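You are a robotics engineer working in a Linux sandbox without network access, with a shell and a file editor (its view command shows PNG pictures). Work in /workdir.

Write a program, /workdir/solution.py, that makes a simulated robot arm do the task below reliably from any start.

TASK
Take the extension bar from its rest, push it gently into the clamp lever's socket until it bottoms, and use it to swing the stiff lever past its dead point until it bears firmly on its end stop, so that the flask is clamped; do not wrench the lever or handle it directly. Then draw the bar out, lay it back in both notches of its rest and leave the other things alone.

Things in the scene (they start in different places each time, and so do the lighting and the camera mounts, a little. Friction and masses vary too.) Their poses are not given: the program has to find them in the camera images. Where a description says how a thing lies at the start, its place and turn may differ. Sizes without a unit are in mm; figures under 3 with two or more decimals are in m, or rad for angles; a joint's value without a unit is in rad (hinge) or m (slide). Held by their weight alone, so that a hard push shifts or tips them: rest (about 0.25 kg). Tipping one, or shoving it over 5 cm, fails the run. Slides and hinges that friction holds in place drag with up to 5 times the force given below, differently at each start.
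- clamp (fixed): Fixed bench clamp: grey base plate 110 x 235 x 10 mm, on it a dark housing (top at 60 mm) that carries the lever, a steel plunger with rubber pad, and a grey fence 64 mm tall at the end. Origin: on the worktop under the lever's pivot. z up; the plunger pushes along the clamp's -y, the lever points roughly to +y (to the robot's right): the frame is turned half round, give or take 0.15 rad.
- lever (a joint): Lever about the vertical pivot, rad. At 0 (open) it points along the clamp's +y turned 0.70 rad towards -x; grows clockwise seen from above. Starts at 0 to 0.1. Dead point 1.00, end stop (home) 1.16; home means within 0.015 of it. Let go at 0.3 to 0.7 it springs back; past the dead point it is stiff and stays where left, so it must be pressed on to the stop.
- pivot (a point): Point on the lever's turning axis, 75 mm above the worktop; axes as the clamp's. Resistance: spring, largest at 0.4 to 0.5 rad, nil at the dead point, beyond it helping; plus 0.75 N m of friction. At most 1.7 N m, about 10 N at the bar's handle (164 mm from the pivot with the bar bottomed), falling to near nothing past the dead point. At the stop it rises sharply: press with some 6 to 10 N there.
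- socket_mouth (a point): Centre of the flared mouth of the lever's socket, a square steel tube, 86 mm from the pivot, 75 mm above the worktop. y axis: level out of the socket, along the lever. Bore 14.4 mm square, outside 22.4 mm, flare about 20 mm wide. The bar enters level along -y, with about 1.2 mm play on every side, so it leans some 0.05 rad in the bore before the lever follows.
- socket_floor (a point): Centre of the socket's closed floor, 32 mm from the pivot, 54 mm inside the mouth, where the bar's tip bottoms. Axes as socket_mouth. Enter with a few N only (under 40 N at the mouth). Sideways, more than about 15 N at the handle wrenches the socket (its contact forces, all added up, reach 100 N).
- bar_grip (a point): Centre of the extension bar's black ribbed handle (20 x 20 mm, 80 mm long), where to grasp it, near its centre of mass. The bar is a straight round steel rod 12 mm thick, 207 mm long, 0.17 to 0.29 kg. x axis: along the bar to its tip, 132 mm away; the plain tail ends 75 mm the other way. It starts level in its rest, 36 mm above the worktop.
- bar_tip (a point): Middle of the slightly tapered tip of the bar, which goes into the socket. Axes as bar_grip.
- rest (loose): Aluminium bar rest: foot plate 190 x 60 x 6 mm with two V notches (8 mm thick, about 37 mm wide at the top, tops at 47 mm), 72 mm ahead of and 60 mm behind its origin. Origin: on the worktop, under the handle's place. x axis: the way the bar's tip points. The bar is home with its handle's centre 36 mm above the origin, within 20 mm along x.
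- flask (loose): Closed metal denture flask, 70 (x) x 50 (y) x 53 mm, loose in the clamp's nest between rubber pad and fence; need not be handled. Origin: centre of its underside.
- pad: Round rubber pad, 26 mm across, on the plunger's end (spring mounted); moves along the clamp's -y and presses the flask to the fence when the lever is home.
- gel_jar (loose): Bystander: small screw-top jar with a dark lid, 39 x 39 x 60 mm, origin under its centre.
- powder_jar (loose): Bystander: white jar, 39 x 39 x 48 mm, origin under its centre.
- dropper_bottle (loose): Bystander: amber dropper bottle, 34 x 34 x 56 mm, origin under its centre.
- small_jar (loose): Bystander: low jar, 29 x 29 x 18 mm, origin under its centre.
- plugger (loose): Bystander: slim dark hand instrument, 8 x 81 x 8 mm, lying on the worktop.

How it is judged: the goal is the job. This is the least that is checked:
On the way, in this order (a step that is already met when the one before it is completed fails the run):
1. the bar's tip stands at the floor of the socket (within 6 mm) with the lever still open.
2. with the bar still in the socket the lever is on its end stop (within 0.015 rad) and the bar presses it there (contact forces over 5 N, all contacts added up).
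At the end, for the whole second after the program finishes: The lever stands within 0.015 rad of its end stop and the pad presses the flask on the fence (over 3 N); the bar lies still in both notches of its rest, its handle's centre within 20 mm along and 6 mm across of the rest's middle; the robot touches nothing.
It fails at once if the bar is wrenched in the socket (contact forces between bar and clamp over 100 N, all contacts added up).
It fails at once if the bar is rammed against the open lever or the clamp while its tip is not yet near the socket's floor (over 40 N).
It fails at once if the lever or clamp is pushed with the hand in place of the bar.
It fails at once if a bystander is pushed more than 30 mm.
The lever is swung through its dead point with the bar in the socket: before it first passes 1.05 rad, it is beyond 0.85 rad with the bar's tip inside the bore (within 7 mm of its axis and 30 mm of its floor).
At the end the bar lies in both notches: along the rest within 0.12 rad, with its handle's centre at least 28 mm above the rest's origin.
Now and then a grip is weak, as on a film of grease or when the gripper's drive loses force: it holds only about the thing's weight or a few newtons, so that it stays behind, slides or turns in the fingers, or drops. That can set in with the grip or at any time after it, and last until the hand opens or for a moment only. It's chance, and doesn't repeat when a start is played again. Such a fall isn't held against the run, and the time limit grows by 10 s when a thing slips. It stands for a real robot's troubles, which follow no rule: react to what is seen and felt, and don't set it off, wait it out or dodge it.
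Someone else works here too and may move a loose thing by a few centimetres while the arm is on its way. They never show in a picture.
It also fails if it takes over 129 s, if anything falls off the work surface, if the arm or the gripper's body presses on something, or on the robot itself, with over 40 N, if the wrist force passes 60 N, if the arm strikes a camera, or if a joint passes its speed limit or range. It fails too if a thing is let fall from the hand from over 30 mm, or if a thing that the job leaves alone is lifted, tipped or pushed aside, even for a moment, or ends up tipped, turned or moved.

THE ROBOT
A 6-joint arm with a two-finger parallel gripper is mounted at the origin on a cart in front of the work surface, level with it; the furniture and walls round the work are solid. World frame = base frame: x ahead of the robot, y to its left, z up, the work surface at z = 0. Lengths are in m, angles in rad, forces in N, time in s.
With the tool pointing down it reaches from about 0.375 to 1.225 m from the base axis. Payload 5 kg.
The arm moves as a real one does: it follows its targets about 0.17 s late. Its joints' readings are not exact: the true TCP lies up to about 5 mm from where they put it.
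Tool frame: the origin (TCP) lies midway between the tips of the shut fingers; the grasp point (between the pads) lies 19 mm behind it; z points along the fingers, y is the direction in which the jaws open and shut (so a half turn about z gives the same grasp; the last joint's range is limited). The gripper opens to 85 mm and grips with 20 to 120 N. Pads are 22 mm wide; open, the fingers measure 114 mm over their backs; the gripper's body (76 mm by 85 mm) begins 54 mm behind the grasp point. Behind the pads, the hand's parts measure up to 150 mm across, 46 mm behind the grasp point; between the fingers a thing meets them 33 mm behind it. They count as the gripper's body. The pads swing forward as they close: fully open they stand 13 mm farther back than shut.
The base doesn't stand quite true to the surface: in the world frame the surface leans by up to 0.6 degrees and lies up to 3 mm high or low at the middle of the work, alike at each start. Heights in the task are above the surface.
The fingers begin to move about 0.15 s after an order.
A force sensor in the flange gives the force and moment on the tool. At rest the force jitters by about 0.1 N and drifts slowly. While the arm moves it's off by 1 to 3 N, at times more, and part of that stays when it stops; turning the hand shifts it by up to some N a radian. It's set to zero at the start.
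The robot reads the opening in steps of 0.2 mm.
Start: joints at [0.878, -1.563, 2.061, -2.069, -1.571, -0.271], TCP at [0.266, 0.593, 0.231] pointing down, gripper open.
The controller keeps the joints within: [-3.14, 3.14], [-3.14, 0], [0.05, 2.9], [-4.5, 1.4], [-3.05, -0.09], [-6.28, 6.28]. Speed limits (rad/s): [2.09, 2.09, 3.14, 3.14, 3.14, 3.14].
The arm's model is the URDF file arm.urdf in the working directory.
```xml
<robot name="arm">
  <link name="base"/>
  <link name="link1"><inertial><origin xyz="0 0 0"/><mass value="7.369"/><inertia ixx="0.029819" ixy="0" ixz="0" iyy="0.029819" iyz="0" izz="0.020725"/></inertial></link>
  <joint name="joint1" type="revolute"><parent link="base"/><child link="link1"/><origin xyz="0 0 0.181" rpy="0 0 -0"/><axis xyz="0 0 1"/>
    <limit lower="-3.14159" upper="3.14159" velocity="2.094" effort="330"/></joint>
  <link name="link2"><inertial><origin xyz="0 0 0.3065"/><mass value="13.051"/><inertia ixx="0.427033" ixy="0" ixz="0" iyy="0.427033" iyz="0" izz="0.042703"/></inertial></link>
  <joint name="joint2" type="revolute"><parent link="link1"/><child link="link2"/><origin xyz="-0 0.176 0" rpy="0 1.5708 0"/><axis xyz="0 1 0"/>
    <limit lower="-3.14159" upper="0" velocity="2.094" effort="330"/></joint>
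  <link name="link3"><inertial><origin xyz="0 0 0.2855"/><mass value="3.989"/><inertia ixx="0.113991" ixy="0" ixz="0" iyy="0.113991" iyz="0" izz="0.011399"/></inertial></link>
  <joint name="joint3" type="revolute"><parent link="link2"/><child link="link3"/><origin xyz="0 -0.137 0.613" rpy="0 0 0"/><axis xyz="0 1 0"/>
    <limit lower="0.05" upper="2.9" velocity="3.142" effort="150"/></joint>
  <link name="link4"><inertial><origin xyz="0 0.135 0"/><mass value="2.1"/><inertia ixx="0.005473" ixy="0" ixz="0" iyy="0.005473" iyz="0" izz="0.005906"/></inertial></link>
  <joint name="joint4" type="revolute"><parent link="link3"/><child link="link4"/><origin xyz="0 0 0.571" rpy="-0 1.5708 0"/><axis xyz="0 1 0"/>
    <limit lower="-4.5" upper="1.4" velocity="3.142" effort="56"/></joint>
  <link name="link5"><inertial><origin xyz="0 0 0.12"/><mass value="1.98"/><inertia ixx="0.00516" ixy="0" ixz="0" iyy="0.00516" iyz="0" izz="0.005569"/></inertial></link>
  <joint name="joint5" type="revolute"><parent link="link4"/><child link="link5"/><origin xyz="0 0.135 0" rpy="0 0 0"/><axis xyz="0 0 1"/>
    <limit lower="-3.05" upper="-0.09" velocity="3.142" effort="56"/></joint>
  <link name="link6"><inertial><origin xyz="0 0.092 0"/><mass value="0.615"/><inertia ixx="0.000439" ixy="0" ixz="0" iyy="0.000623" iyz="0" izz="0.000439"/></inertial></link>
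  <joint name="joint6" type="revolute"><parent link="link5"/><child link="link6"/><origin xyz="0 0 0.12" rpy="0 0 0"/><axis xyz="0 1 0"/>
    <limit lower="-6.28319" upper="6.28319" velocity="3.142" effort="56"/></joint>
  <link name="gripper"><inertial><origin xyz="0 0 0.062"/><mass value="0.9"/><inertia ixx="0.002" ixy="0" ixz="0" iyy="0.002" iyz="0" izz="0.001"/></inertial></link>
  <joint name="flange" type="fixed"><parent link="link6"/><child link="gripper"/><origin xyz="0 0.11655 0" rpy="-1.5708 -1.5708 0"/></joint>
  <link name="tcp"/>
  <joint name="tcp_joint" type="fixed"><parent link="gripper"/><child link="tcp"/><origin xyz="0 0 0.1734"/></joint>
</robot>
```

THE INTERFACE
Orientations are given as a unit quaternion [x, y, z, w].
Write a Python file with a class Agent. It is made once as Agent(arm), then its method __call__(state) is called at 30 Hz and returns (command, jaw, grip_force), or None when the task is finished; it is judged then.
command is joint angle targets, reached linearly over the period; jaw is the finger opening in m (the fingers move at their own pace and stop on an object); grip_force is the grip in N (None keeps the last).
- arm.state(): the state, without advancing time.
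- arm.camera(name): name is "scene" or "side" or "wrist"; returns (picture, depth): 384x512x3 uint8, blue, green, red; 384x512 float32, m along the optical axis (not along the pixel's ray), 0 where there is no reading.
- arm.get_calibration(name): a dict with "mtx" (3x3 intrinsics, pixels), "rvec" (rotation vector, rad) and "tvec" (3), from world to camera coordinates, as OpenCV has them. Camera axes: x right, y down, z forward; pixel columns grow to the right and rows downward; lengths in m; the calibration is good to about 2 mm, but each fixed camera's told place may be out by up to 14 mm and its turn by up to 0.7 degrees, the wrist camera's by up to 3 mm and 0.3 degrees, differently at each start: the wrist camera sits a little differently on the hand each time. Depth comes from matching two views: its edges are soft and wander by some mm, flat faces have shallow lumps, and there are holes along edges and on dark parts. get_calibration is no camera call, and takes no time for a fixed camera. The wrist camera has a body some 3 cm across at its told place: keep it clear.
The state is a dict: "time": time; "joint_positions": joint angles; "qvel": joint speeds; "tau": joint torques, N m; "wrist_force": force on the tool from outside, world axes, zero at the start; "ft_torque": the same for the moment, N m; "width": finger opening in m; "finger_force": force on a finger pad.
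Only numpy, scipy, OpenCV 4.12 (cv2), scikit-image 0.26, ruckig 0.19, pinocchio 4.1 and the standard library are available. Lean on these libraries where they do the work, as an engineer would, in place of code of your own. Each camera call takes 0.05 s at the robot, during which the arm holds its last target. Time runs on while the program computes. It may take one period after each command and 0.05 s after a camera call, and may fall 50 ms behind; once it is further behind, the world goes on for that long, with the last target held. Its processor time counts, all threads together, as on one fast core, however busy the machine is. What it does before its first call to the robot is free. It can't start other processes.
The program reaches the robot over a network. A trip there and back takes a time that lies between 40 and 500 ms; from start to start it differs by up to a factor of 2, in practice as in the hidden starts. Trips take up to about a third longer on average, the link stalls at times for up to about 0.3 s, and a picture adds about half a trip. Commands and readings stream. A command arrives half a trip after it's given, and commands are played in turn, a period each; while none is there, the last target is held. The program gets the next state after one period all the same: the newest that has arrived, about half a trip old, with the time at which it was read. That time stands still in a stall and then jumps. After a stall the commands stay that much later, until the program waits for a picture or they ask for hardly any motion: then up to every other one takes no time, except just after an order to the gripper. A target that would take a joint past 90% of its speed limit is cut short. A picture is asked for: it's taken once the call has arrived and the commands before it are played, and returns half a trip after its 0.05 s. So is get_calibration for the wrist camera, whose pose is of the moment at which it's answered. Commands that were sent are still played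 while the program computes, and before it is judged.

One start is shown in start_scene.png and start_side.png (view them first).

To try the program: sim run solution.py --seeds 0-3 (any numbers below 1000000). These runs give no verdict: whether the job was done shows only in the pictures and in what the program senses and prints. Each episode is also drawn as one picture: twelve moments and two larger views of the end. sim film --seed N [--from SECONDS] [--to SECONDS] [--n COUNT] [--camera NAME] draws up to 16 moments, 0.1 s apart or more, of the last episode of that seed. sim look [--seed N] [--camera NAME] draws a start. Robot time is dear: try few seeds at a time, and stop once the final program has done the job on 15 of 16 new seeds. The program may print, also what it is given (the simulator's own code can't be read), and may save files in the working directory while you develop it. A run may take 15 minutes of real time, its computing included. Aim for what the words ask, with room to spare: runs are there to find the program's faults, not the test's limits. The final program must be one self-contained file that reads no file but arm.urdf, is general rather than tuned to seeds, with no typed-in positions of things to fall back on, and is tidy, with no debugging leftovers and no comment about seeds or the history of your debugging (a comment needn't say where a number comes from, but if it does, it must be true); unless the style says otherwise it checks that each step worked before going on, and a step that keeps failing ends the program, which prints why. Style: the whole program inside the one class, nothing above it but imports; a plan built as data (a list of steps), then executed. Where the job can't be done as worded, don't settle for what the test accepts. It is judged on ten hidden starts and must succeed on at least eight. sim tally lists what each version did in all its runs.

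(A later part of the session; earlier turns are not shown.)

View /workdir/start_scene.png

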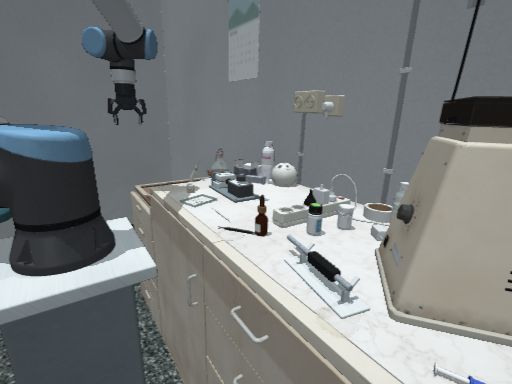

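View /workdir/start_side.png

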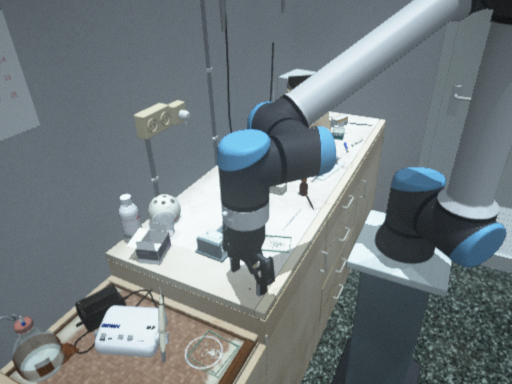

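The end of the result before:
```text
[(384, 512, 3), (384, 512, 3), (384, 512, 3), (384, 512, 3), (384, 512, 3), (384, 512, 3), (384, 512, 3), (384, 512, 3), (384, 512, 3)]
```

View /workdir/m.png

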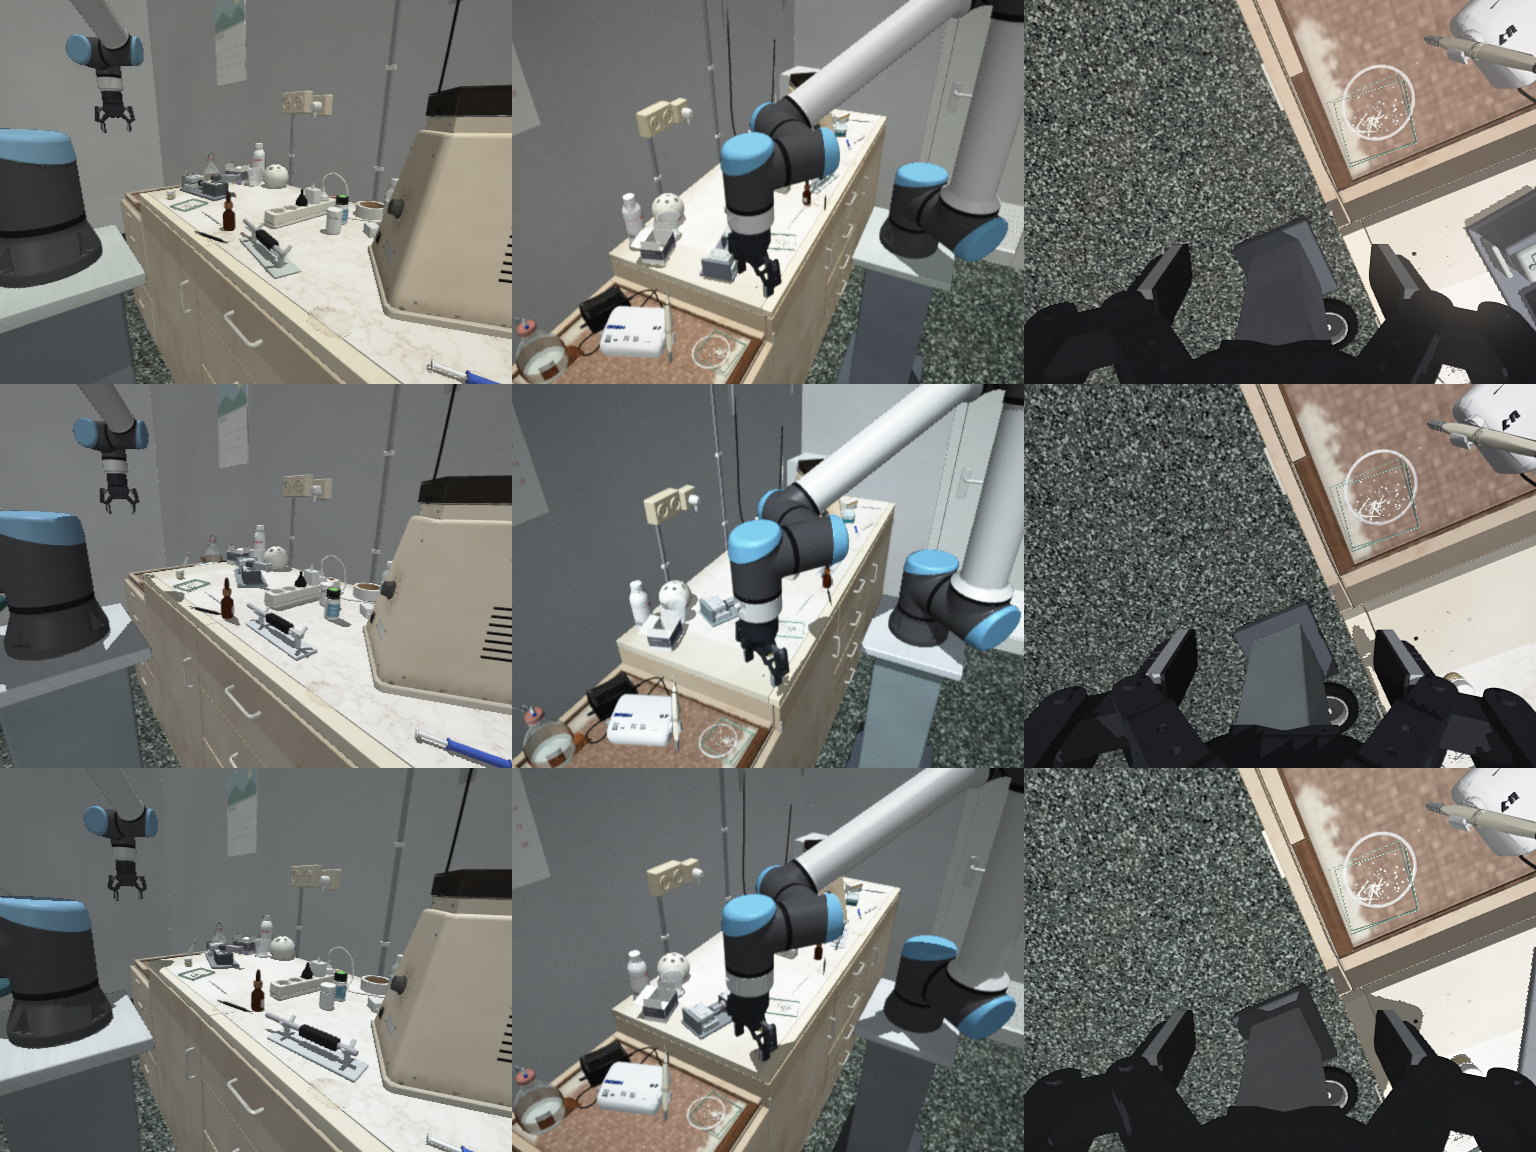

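```bash
cd /workdir; mkdir -p dev data; cat > dev/e0.py <<'E'
import numpy as np, pickle, time
class Agent:
    def __init__(s, arm):
        s.arm=arm; s.d={}
        s.n=0
    def __call__(s, st):
        d={'st':st}
        for c in ['scene','side','wrist']:
            t0=s.arm.state()['time']
            im,dp=s.arm.camera(c); t1=s.arm.state()['time']
            cal=s.arm.get_calibration(c); t2=s.arm.state()['time']
            print(c,t0,t1,t2,cal)
            d[c]=(im,dp,cal)
        print(st)
        pickle.dump(d,open('data/e0.pkl','wb'))
        return None
E
sim run dev/e0.py --seeds 0; ls data
```

```text
seed 0: ran (3.05 s)
  peaks (forces smoothed over 0.04 s; joint_speed as a share of its limit): {'wrist_N': 0.03, 'joint_speed': 0.0}
  printed:
    scene 0.0 0.3417 0.3417 {'mtx': array([[271.1401965 ,   0.        , 256.13865124],
           [  0.        , 271.1401965 , 192.62690116],
           [  0.        ,   0.        ,   1.        ]]), 'rvec': array([ 1.73888035, -0.60106565,  0.40949034]), 'tvec': array([-0.42860401,  0.15604788,  0.61191761])}
    side 0.3417 0.825 0.825 {'mtx': array([[392.8408692 ,   0.        , 265.69325916],
           [  0.        , 392.8408692 , 186.01932858],
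           [  0.        ,   0.        ,   1.        ]]), 'rvec': array([ 0.55072284, -2.49387816,  1.400383  ]), 'tvec': array([0.43855772, 0.17432637, 1.30429955])}
    wrist 0.825 1.3083 1.6083 {'mtx': array([[304.60667274,   0.        , 262.21349054],
           [  0.        , 304.60667274, 187.32346915],
           [  0.        ,   0.        ,   1.        ]]), 'rvec': array([-2.78486835,  0.59770797,  0.09029174]), 'tvec': array([5.34073836e-04, 5.83164524e-01, 5.71428512e-01])}
    {'time': 0.0, 'joint_positions': array([ 0.87796979, -1.56331673,  2.06125798, -2.06878851, -1.57079995,
           -0.27107854]), 'qvel': array([ 5.96333116e-04, -4.15744538e-04, -1.89730489e-03, -7.04655200e-05,
           -2.16869828e-03,  1.48861156e-04]), 'tau': array([ 1.21133660e-01, -4.25378070e+01, -4.11614667e+01, -4.13851125e+00,
           -1.82777734e-02,  1.57469040e-02]), 'wrist_force': array([0., 0., 0.]), 'ft_torque': array([-4.52563967e-05, -6.36771960e-04,  3.85189981e-04]), 'finger_force': 0.0, 'width': 0.085425}
1 run
e0.pkl
```

```bash
cd /workdir; cat > dev/u.py <<'E'
import numpy as np, cv2, pickle, pinocchio as pin
np.set_printoptions(precision=4,suppress=True,linewidth=150)
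M=pin.buildModelFromUrdf('/workdir/arm.urdf'); D=M.createData(); F=M.getFrameId('tcp')
def fk(q):
    pin.framesForwardKinematics(M,D,np.array(q)); return D.oMf[F].homogeneous.copy()
def campose(cal):
    T=np.eye(4); T[:3,:3]=cv2.Rodrigues(np.array(cal['rvec']))[0]; T[:3,3]=np.ravel(cal['tvec']); return np.linalg.inv(T)
def cloud(dp,K,T):
    v,u=np.mgrid[:dp.shape[0],:dp.shape[1]]
    P=np.stack([(u-K[0,2])/K[0,0]*dp,(v-K[1,2])/K[1,1]*dp,dp],-1)
    return P@T[:3,:3].T+T[:3,3]
def top(P,C,x0,x1,y0,y1,res,z0=-0.01,z1=0.12):
    H=int((x1-x0)/res);W=int((y1-y0)/res)
    o=np.argsort(P[:,2]);P=P[o];C=C[o]
    r=((x1-P[:,0])/res).astype(int);c=((y1-P[:,1])/res).astype(int)
    k=(r>=0)&(r<H)&(c>=0)&(c<W)
    im=np.zeros((H,W,3),np.uint8);im[r[k],c[k]]=C[k]
    h=np.zeros((H,W,3),np.uint8)
    h[r[k],c[k]]=cv2.applyColorMap((np.clip((P[k,2]-z0)/(z1-z0),0,1)*255).astype(np.uint8)[:,None],cv2.COLORMAP_TURBO)[:,0]
    return im,h
E
python3 -c "
import sys; sys.path.insert(0,'dev')
from u import *
d=pickle.load(open('data/e0.pkl','rb'))
T=fk(d['st']['joint_positions']);print(T)
o=[]
for c in ['scene','side','wrist']:
    im,dp,cal=d[c];Tc=campose(cal);print(c,Tc)
    P=cloud(dp,cal['mtx'],Tc);k=(dp>0)&(P[...,2]<0.6)
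    if c!='wrist':o.append(np.hstack(top(P[k],im[k],0.1,1.1,-0.8,0.8,0.002,z1=0.2)))
print(np.linalg.inv(T)@Tc)
cv2.imwrite('m.png',np.vstack(o))
"
```

View /workdir/m.png

```text
[[ 0.4094  0.9124  0.      0.2661]
 [ 0.9124 -0.4094  0.      0.593 ]
 [ 0.      0.     -1.      0.2313]
 [ 0.      0.      0.      1.    ]]
scene [[ 0.8051 -0.1785  0.5656  0.0268]
 [-0.5917 -0.1758  0.7867 -0.7076]
 [-0.041  -0.9681 -0.2471  0.2847]
 [ 0.      0.      0.      1.    ]]
side [[-0.9033 -0.2105  0.3737 -0.0546]
 [-0.4286  0.4732 -0.7697  1.1094]
 [-0.0148 -0.8555 -0.5176  0.8308]
 [ 0.      0.      0.      1.    ]]
wrist [[ 0.9119 -0.3922 -0.121   0.2973]
 [-0.4104 -0.8716 -0.2682  0.6617]
 [-0.0003  0.2942 -0.9557  0.3746]
 [ 0.      0.      0.      1.    ]]
[[-0.0011 -0.9557 -0.2942  0.0755]
 [ 1.     -0.001  -0.0006  0.0003]
 [ 0.0003 -0.2942  0.9557 -0.1432]
 [ 0.      0.      0.      1.    ]]
```

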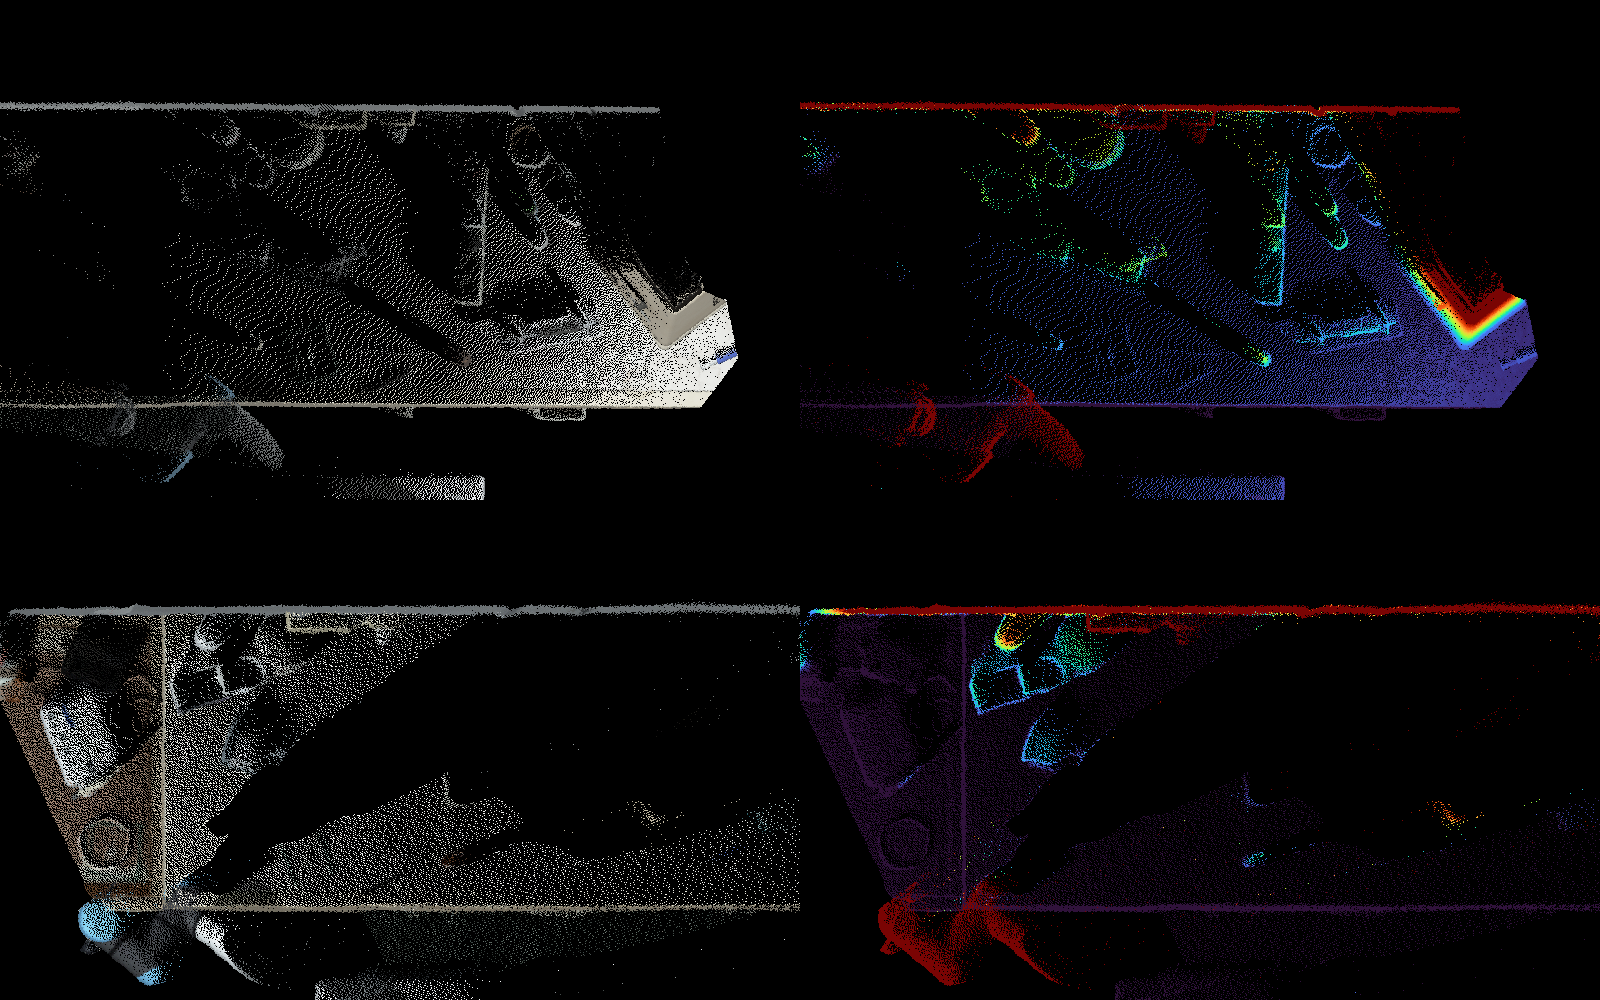

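```bash
cd /workdir; cat > dev/e1.py <<'E'
import numpy as np, pickle, time, pinocchio as pin, os
from scipy.spatial.transform import Rotation as R
class Agent:
    def __init__(s, arm):
        s.arm=arm; s.M=pin.buildModelFromUrdf('arm.urdf'); s.D=s.M.createData(); s.F=s.M.getFrameId('tcp')
        s.g=s.run(); s.jaw=0.085; s.log=[]; s.shots=[]
    def fk(s,q):
        pin.framesForwardKinematics(s.M,s.D,q); return s.D.oMf[s.F].copy()
    def ik(s,T,q):
        q=q.copy()
        for i in range(30):
            e=pin.log6(s.fk(q).actInv(T)).vector
            if np.abs(e).max()<1e-7:break
            q+=np.linalg.solve(pin.computeFrameJacobian(s.M,s.D,q,s.F),e)
        return q
    def pose(s,p,yaw,pitch=0):
        return pin.SE3(R.from_euler('ZXY',[yaw,np.pi,pitch]).as_matrix(),np.array(p,float))
    def move(s,T,dur):
        A=s.fk(s.q); n=int(dur*30); w=pin.log3(A.rotation.T@T.rotation)
        for i in range(1,n+1):
            u=i/n;u=u**3*(10-15*u+6*u*u)
            s.q=s.ik(pin.SE3(A.rotation@pin.exp3(w*u),A.translation+(T.translation-A.translation)*u),s.q); yield
    def shot(s):
        for i in range(15): yield
        im,dp=s.arm.camera('wrist'); st=s.arm.state(); cal=s.arm.get_calibration('wrist')
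        s.shots.append((im,dp,cal,st,s.q.copy()))
    def run(s):
        s.q=np.array(s.st['joint_positions'])
        s.fixed={c:(*s.arm.camera(c),s.arm.get_calibration(c)) for c in ['scene']}
        for p,y,pi,d in [((.56,.22,.30),90,0,2),((.58,.12,.18),90,0,1.5),((.62,.05,.16),130,0.4,1.5),((.55,-.05,.30),90,0,1.5),((.46,-.25,.25),90,0,1.5),((.46,-.28,.13),90,0,1.5)]:
            yield from s.move(s.pose(p,np.radians(y),pi),d)
            yield from s.shot()
        n=len(os.listdir('data'))
        pickle.dump((s.shots,s.log,s.fixed),open(f'data/e1_{n}.pkl','wb'))
    def __call__(s, st):
        s.st=st
        try: next(s.g)
        except StopIteration: return None
        s.log.append((st,s.q.copy()))
        return s.q,s.jaw,None
E
sim run dev/e1.py --seeds 0-1; ls data
```

```text
seed 0: ran (18.97 s)
  peaks (forces smoothed over 0.04 s; joint_speed as a share of its limit): {'wrist_N': 1.07, 'joint_speed': 0.37}
seed 1: ran (20.18 s)
  peaks (forces smoothed over 0.04 s; joint_speed as a share of its limit): {'wrist_N': 1.31, 'joint_speed': 0.37}
seed 0 drawn, picture: /workdir/pics/film_3_0.png
seed 1 drawn, picture: /workdir/pics/film_3_1.png
2 run
e0.pkl
e1_1.pkl
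e1_2.pkl
```

```bash
cd /workdir; python3 -c "
import sys; sys.path.insert(0,'dev')
from u import *
for f in (1,2):
  S,L,fx=pickle.load(open(f'data/e1_{f}.pkl','rb'))
  o=[];h=[]
  for im,dp,cal,st,q in S:
    Tc=campose(cal);X=np.linalg.inv(fk(st['joint_positions']))@Tc
    print(X[:3,3]*1e3,cv2.Rodrigues(X[:3,:3])[0].ravel(),(st['joint_positions']-q)*1e3,st['wrist_force'],st['ft_torque'],dp[dp>0].min())
    P=cloud(dp,cal['mtx'],Tc)
    c=cv2.applyColorMap((np.clip((P[...,2]+.01)/.11,0,1)*255).astype(np.uint8),cv2.COLORMAP_TURBO);c[dp==0]=0
    o.append(im);h.append(c)
  print(cal['mtx'])
  cv2.imwrite(f'm{f}.png',np.vstack([np.hstack(o[:3]),np.hstack(h[:3]),np.hstack(o[3:]),np.hstack(h[3:])]))
"
```

View /workdir/m1.png

View /workdir/m2.png

```text
[  75.4565    0.3377 -143.2284] [-0.2342 -0.2349  1.559 ] [ 0.0138  0.0242  0.0106 -0.0456  0.0208  0.0475] [-3.0801  0.2653 -0.4505] [0.0108 0.0953 0.0097] 0.061425384
[  75.4638    0.356  -143.2104] [-0.2342 -0.2348  1.559 ] [-0.0012 -0.0261  0.0136  0.0383  0.0242  0.076 ] [-3.2347  0.2331 -0.3507] [0.001  0.103  0.0034] 0.06162906
[  75.4783    0.333  -143.2096] [-0.2341 -0.2349  1.5591] [ 0.0116  0.0282 -0.034   0.0028 -0.0015 -0.0075] [-7.603  -2.7676  3.0826] [-0.6785 -0.2423  0.0853] 0.061410125
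[  75.4907    0.3295 -143.1943] [-0.2341 -0.2349  1.5591] [-0.0206  0.0091 -0.0334 -0.0503 -0.0206 -0.0251] [-3.7699  0.3573 -0.8733] [0.0042 0.1118 0.0103] 0.061734512
[  75.4817    0.3488 -143.2466] [-0.2342 -0.2349  1.559 ] [-0.0309  0.0458  0.0235 -0.0033  0.016   0.0073] [-3.7948  0.7916  0.0805] [0.0274 0.1265 0.    ] 0.06128231
[  75.4755    0.3695 -143.2196] [-0.2342 -0.2349  1.559 ] [-0.0598 -0.024   0.0335  0.0209  0.0262  0.0127] [-3.7053  0.4484 -0.3753] [ 0.0049  0.1188 -0.002 ] 0.061614387
[[304.6067   0.     262.2135]
 [  0.     304.6067 187.3235]
 [  0.       0.       1.    ]]
[  75.4422    0.3518 -143.2083] [-0.2341 -0.2349  1.5592] [ 0.0428  0.0152 -0.0282  0.0136  0.0056 -0.0363] [1.1033 2.5475 0.098 ] [ 0.0218 -0.0073 -0.0111] 0.06079067
[  75.4839    0.3544 -143.234 ] [-0.2342 -0.2348  1.5591] [-0.0223  0.0136 -0.0022  0.0779 -0.0267 -0.0176] [0.8943 2.4013 0.2907] [ 0.0181 -0.0038  0.0082] 0.061020292
[  75.4507    0.3432 -143.2041] [-0.2341 -0.2349  1.5591] [ 0.0122 -0.0382  0.0099 -0.0301  0.0173  0.0261] [ 2.5338  4.5474 -0.8883] [-0.6374 -0.5245 -0.0815] 0.061278142
[  75.461     0.3171 -143.2225] [-0.2341 -0.2348  1.5591] [ 0.0467  0.0748 -0.0508 -0.0071 -0.0268 -0.0107] [1.9234 1.2477 0.0066] [ 0.0106 -0.0079 -0.017 ] 0.061064612
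[  75.4883    0.3674 -143.2622] [-0.2343 -0.2349  1.559 ] [-0.0656  0.0381  0.0503  0.0077  0.0097 -0.0058] [1.519  2.1134 0.1217] [ 0.0158 -0.0001 -0.0175] 0.061145183
[  75.4825    0.3503 -143.2002] [-0.2341 -0.2349  1.559 ] [-0.0259 -0.0245 -0.007  -0.0198  0.0042  0.0058] [1.3652 2.662  0.4281] [ 0.0216 -0.0119 -0.0115] 0.0611492
[[304.6067   0.     262.2135]
 [  0.     304.6067 187.3235]
 [  0.       0.       1.    ]]
```

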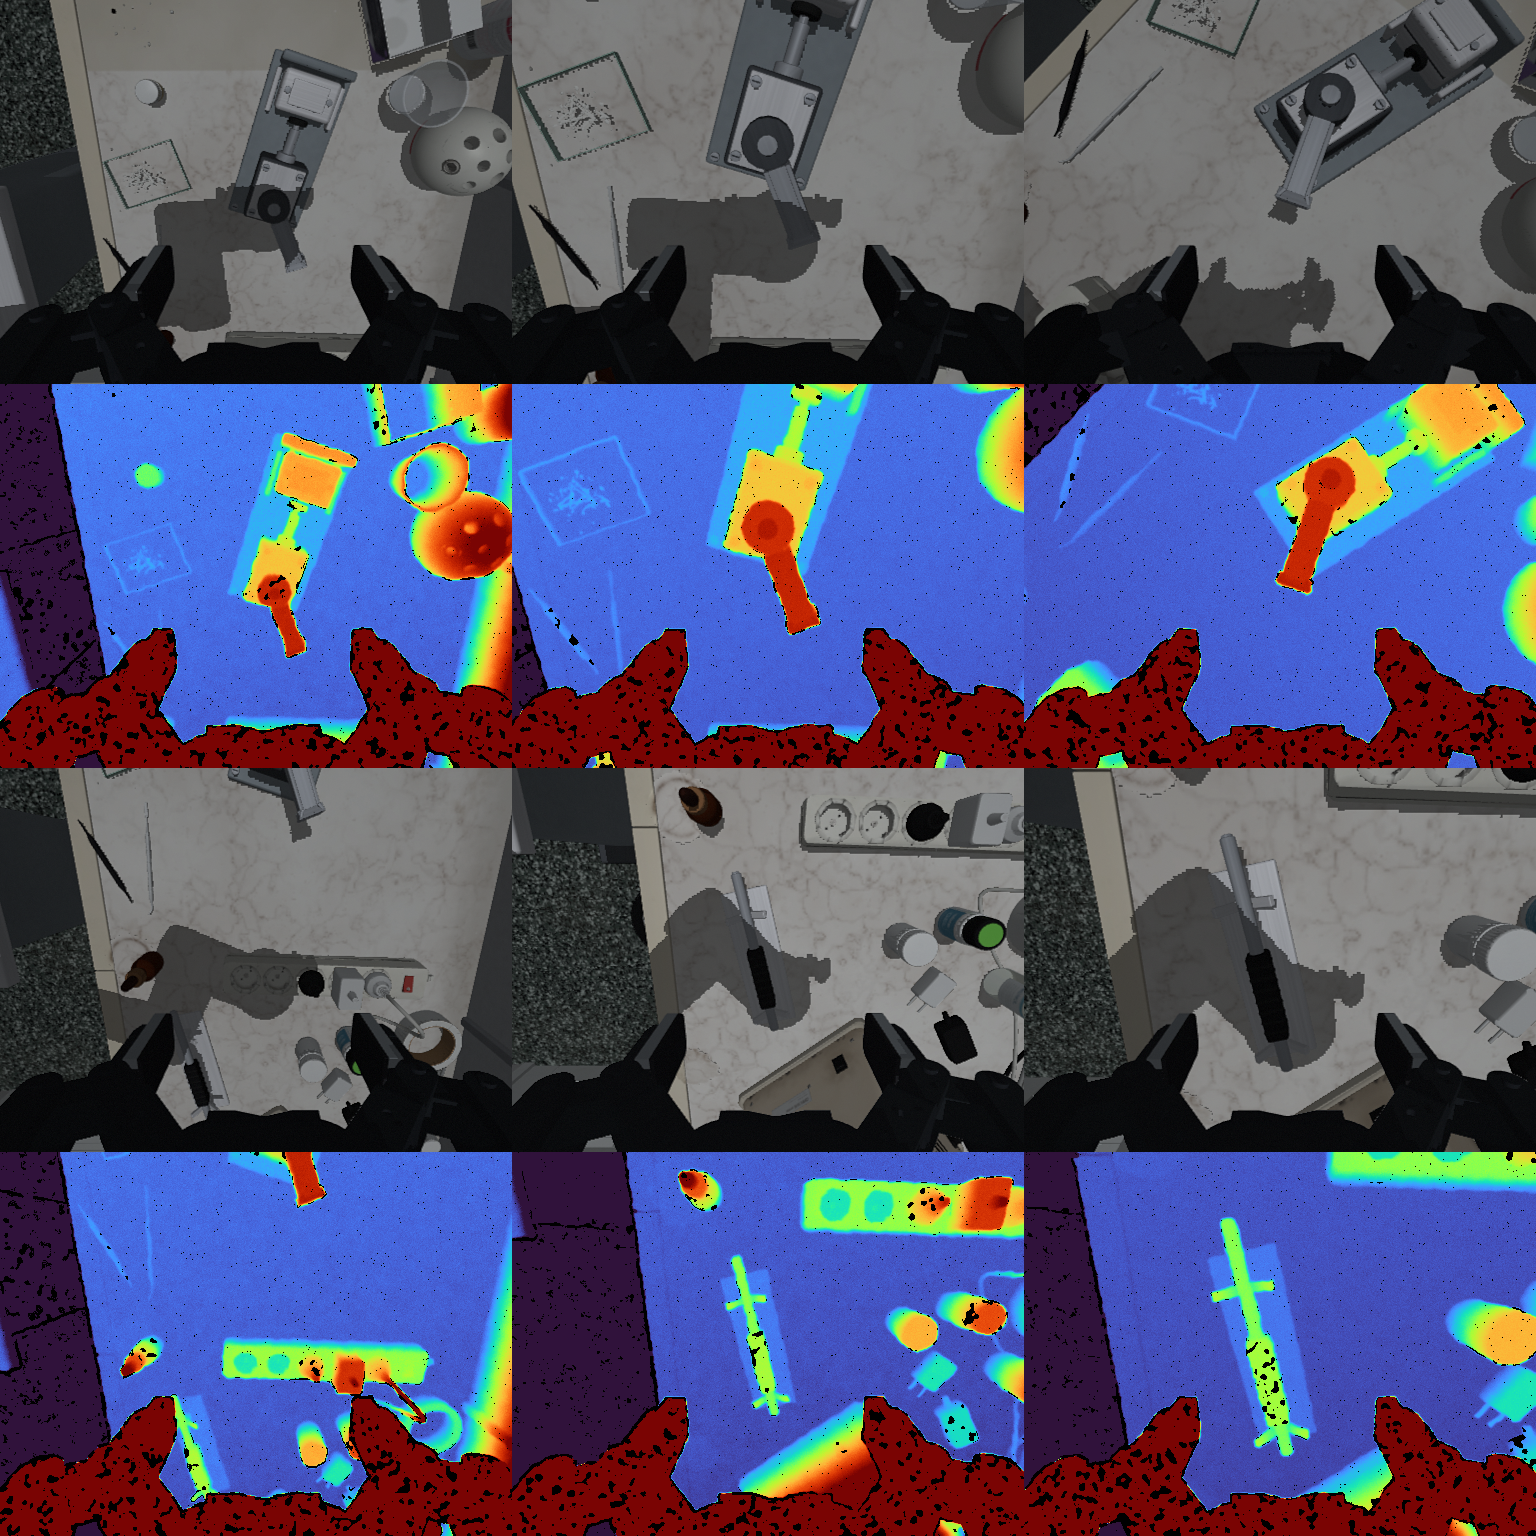

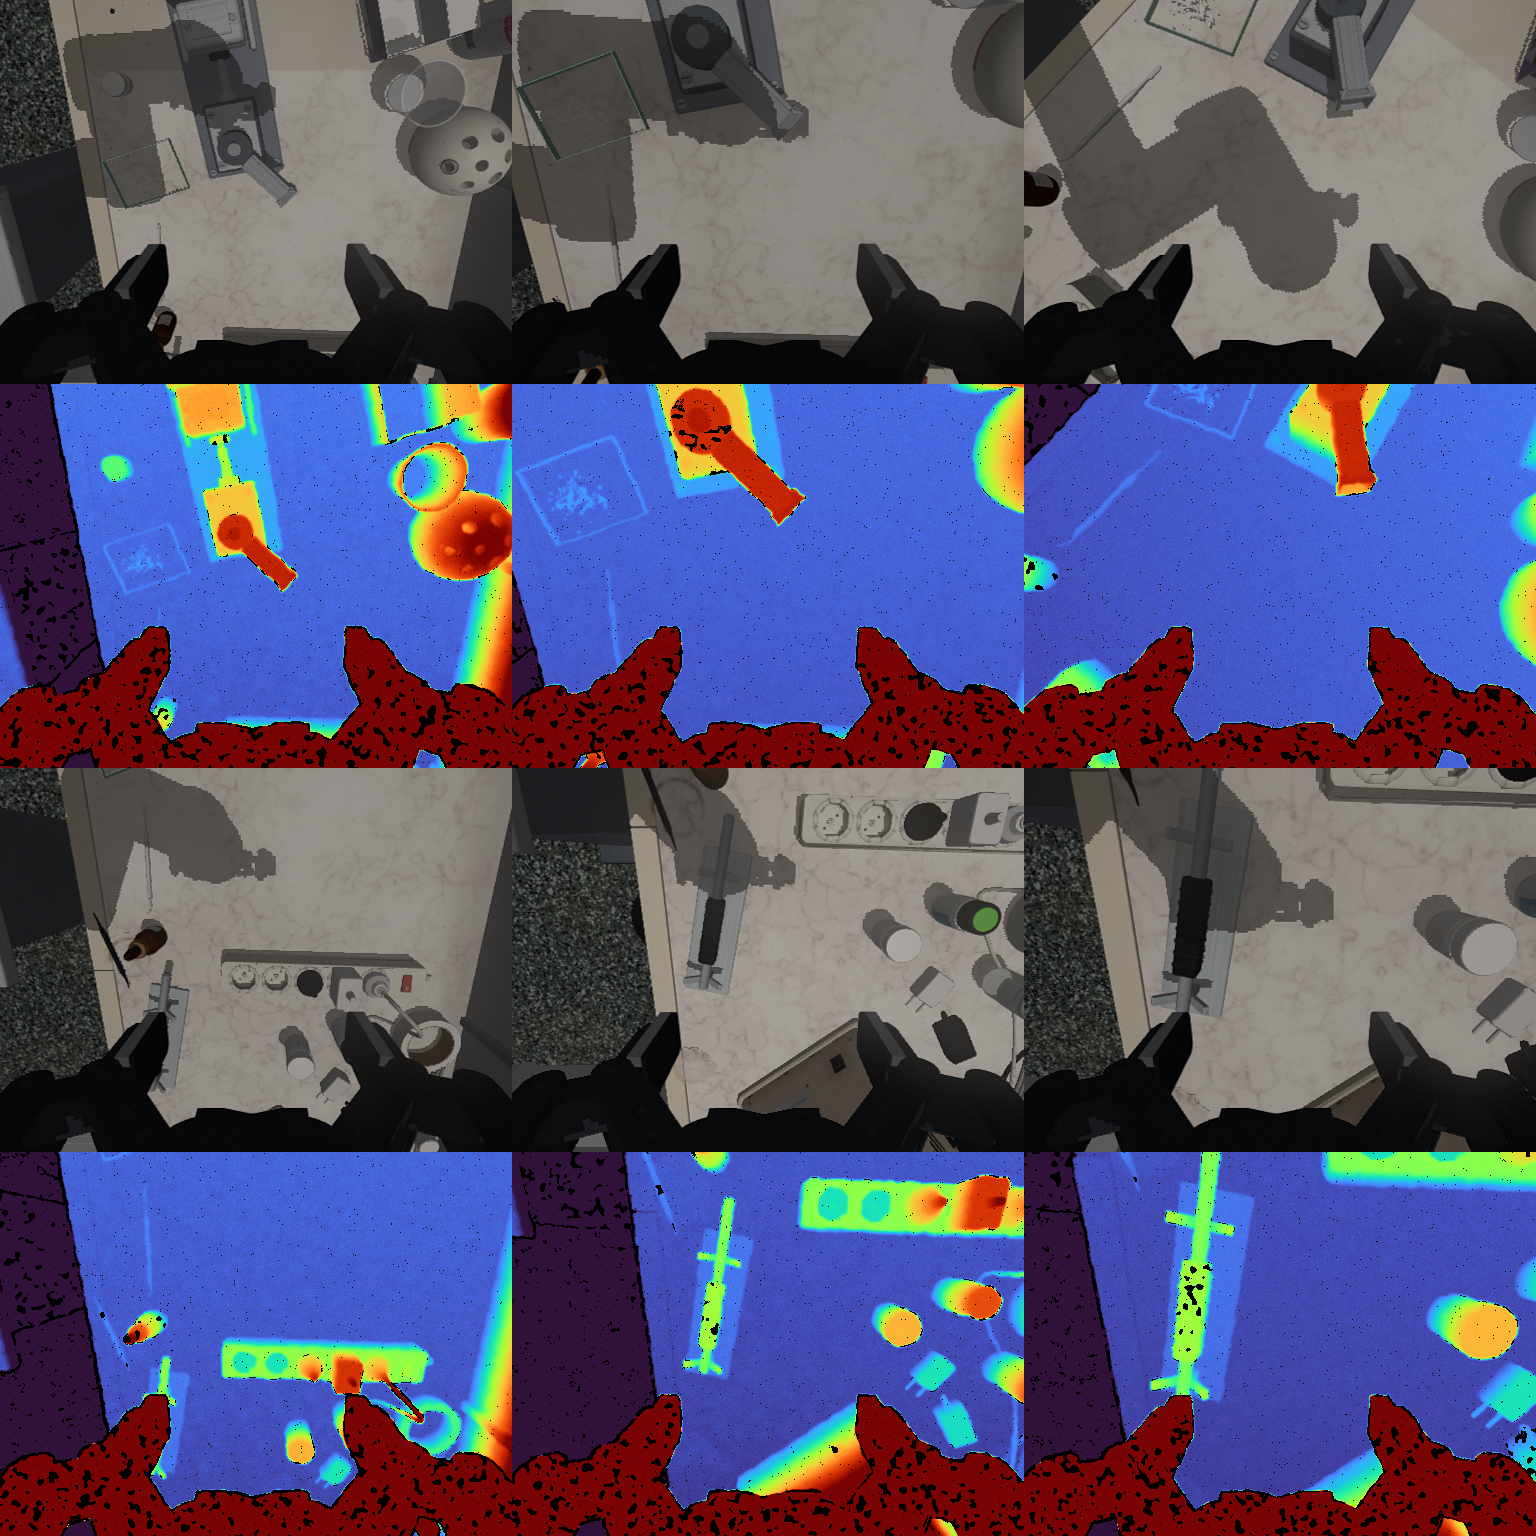

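```bash
cd /workdir; cat >> dev/u.py <<'E'
def plot(panels,t,name='m.png',W=1500,H=220,marks=()):
    out=[];t=np.asarray(t)
    cols=[(0,0,220),(0,150,0),(220,0,0),(0,140,200),(150,0,150),(100,100,100)]
    X=lambda x:(60+(np.asarray(x)-t.min())/(t.max()-t.min())*(W-70)).astype(int)
    for title,Y in panels:
        Y=np.asarray(Y,float).reshape(len(t),-1);im=np.full((H,W,3),255,np.uint8)
        lo,hi=np.nanmin(Y),np.nanmax(Y)+1e-9
        f=lambda y:(H-15-(np.asarray(y)-lo)/(hi-lo)*(H-30)).astype(int)
        st=10**np.floor(np.log10((hi-lo)/2));st*=(2 if (hi-lo)/st>10 else 1)
        for g in np.arange(np.ceil(lo/st)*st,hi,st):
            cv2.line(im,(60,int(f(g))),(W,int(f(g))),(225,225,225));cv2.putText(im,f'{g:.3g}'if abs(g)>1e-9 else '0',(2,int(f(g))+4),0,.4,(0,0,0))
        ts=max(1,int((t.max()-t.min())/25))
        for g in np.arange(np.ceil(t.min()),t.max(),ts):
            cv2.line(im,(int(X(g)),0),(int(X(g)),H),(225,225,225));cv2.putText(im,f'{g:.0f}',(int(X(g)),H-2),0,.4,(0,0,0))
        for k in range(Y.shape[1]):
            cv2.polylines(im,[np.stack([X(t),f(np.nan_to_num(Y[:,k]))],1)],False,cols[k%6],1,cv2.LINE_AA)
        cv2.putText(im,title,(70,14),0,.5,(0,0,0));out.append(im)
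    cv2.imwrite(name,np.vstack(out))
E
python3 -c "
import sys; sys.path.insert(0,'dev')
from u import *
o=[]
for f in (1,2):
  S,L,fx=pickle.load(open(f'data/e1_{f}.pkl','rb'))
  t=[s['time'] for s,q in L]
  plot([('F',[s['wrist_force'] for s,q in L]),('M',[s['ft_torque'] for s,q in L]),('q1',[(s['joint_positions'][0],q[0]) for s,q in L])],t,f'm{f}.png')
  o.append(cv2.imread(f'm{f}.png'))
cv2.imwrite('m1.png',np.vstack(o))
S,L,fx=pickle.load(open(f'data/e1_1.pkl','rb'))
o=[]
for i,(u,v,w) in [(1,(180,60,190)),(5,(150,50,280))]:
  im,dp,cal,st,q=S[i];P=cloud(dp,cal['mtx'],campose(cal))
  k=(dp>0)&(abs(P[...,2])<.008);A=np.c_[P[k][:,:2],np.ones(k.sum())];c=np.linalg.lstsq(A,P[k][:,2],rcond=None)[0];print(c,(A@c-P[k][:,2]).std())
  h=P[...,2]-P[...,:2]@c[:2]-c[2]
  lo,hi=(.05,.095) if i==1 else (0,.05)
  cm=cv2.applyColorMap((np.clip((h-lo)/(hi-lo),0,1)*255).astype(np.uint8),cv2.COLORMAP_TURBO);cm[dp==0]=0
  o.append(np.hstack([cv2.resize(x[v:v+w,u:u+w],(760,760),interpolation=cv2.INTER_NEAREST) for x in (cv2.convertScaleAbs(im,alpha=1.6),cm)]))
  if i==1: print(np.round(h[145,225:290]*1e3,1));print(np.round(h[205,255:305]*1e3,1))
  else: print(np.round(h[110,200:235]*1e3,1));print(np.round(h[220,220:265]*1e3,1))
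cv2.imwrite('m2.png',np.vstack(o))
"
```

View /workdir/m1.png

View /workdir/m2.png

```text
[-0.0027  0.0084  0.0041] 0.0008797042590016385
[58.2 57.3 58.2 64.8 73.  81.4 82.7 84.6 83.3 84.  83.8 84.4 85.3 84.9 83.  83.6 84.1 84.  84.1 84.4 84.9 87.8 89.5 88.4 90.  88.7 88.7 89.  89.8
 88.5 89.6 87.7 88.6 88.3 87.9 89.2 89.3 88.6 89.  89.1 86.7 84.7 83.2 84.7 83.4 84.7 84.2 83.9 83.8 84.3 84.2 84.7 84.6 84.2 85.1 83.8 81.  71.1
 62.6 57.2 56.9 57.4 56.8 56.1 56.2]
[ -1.    1.2   1.3  -0.5   0.3   0.9   3.6 319.  319.   76.2  85.3  87.1  86.   86.3  86.4  85.7  86.   86.9  85.6  86.5  85.   87.3  85.7  86.7
  86.4  85.9  86.1  86.   86.4  86.   85.2  84.9  86.4  85.8  85.5  85.6  86.4  79.9  57.5  20.1   4.7   0.6   0.8   1.8  -0.3  -0.5   1.3   1.3
   0.3   0.6]
[-0.0022  0.0067  0.0027] 0.0018249593157191176
[ 5.8  4.5  6.1  4.7  6.7 17.8 33.  38.7 40.7 41.7 40.7 40.9 42.2 41.7 40.7 40.3 42.1 40.2 38.9 39.1 36.6 27.3 11.9  5.3  5.6  5.9  5.7  4.6  6.6
  5.1  5.2  4.7  4.4  6.1  5.5]
[  4.3   5.6   5.6   6.6   6.2   4.9   6.7   8.9  23.7  38.5 272.9 272.9 272.9  44.8  44.9  45.2  45.7  45.3  45.2  45.9  45.3  45.6  45.8  45.4
  45.2  46.3  46.   46.8  46.1  45.5  45.   45.   45.   40.8  35.4  25.6  15.7   9.5   6.6   7.2   6.3   6.6   5.5   4.8   6.7]
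```

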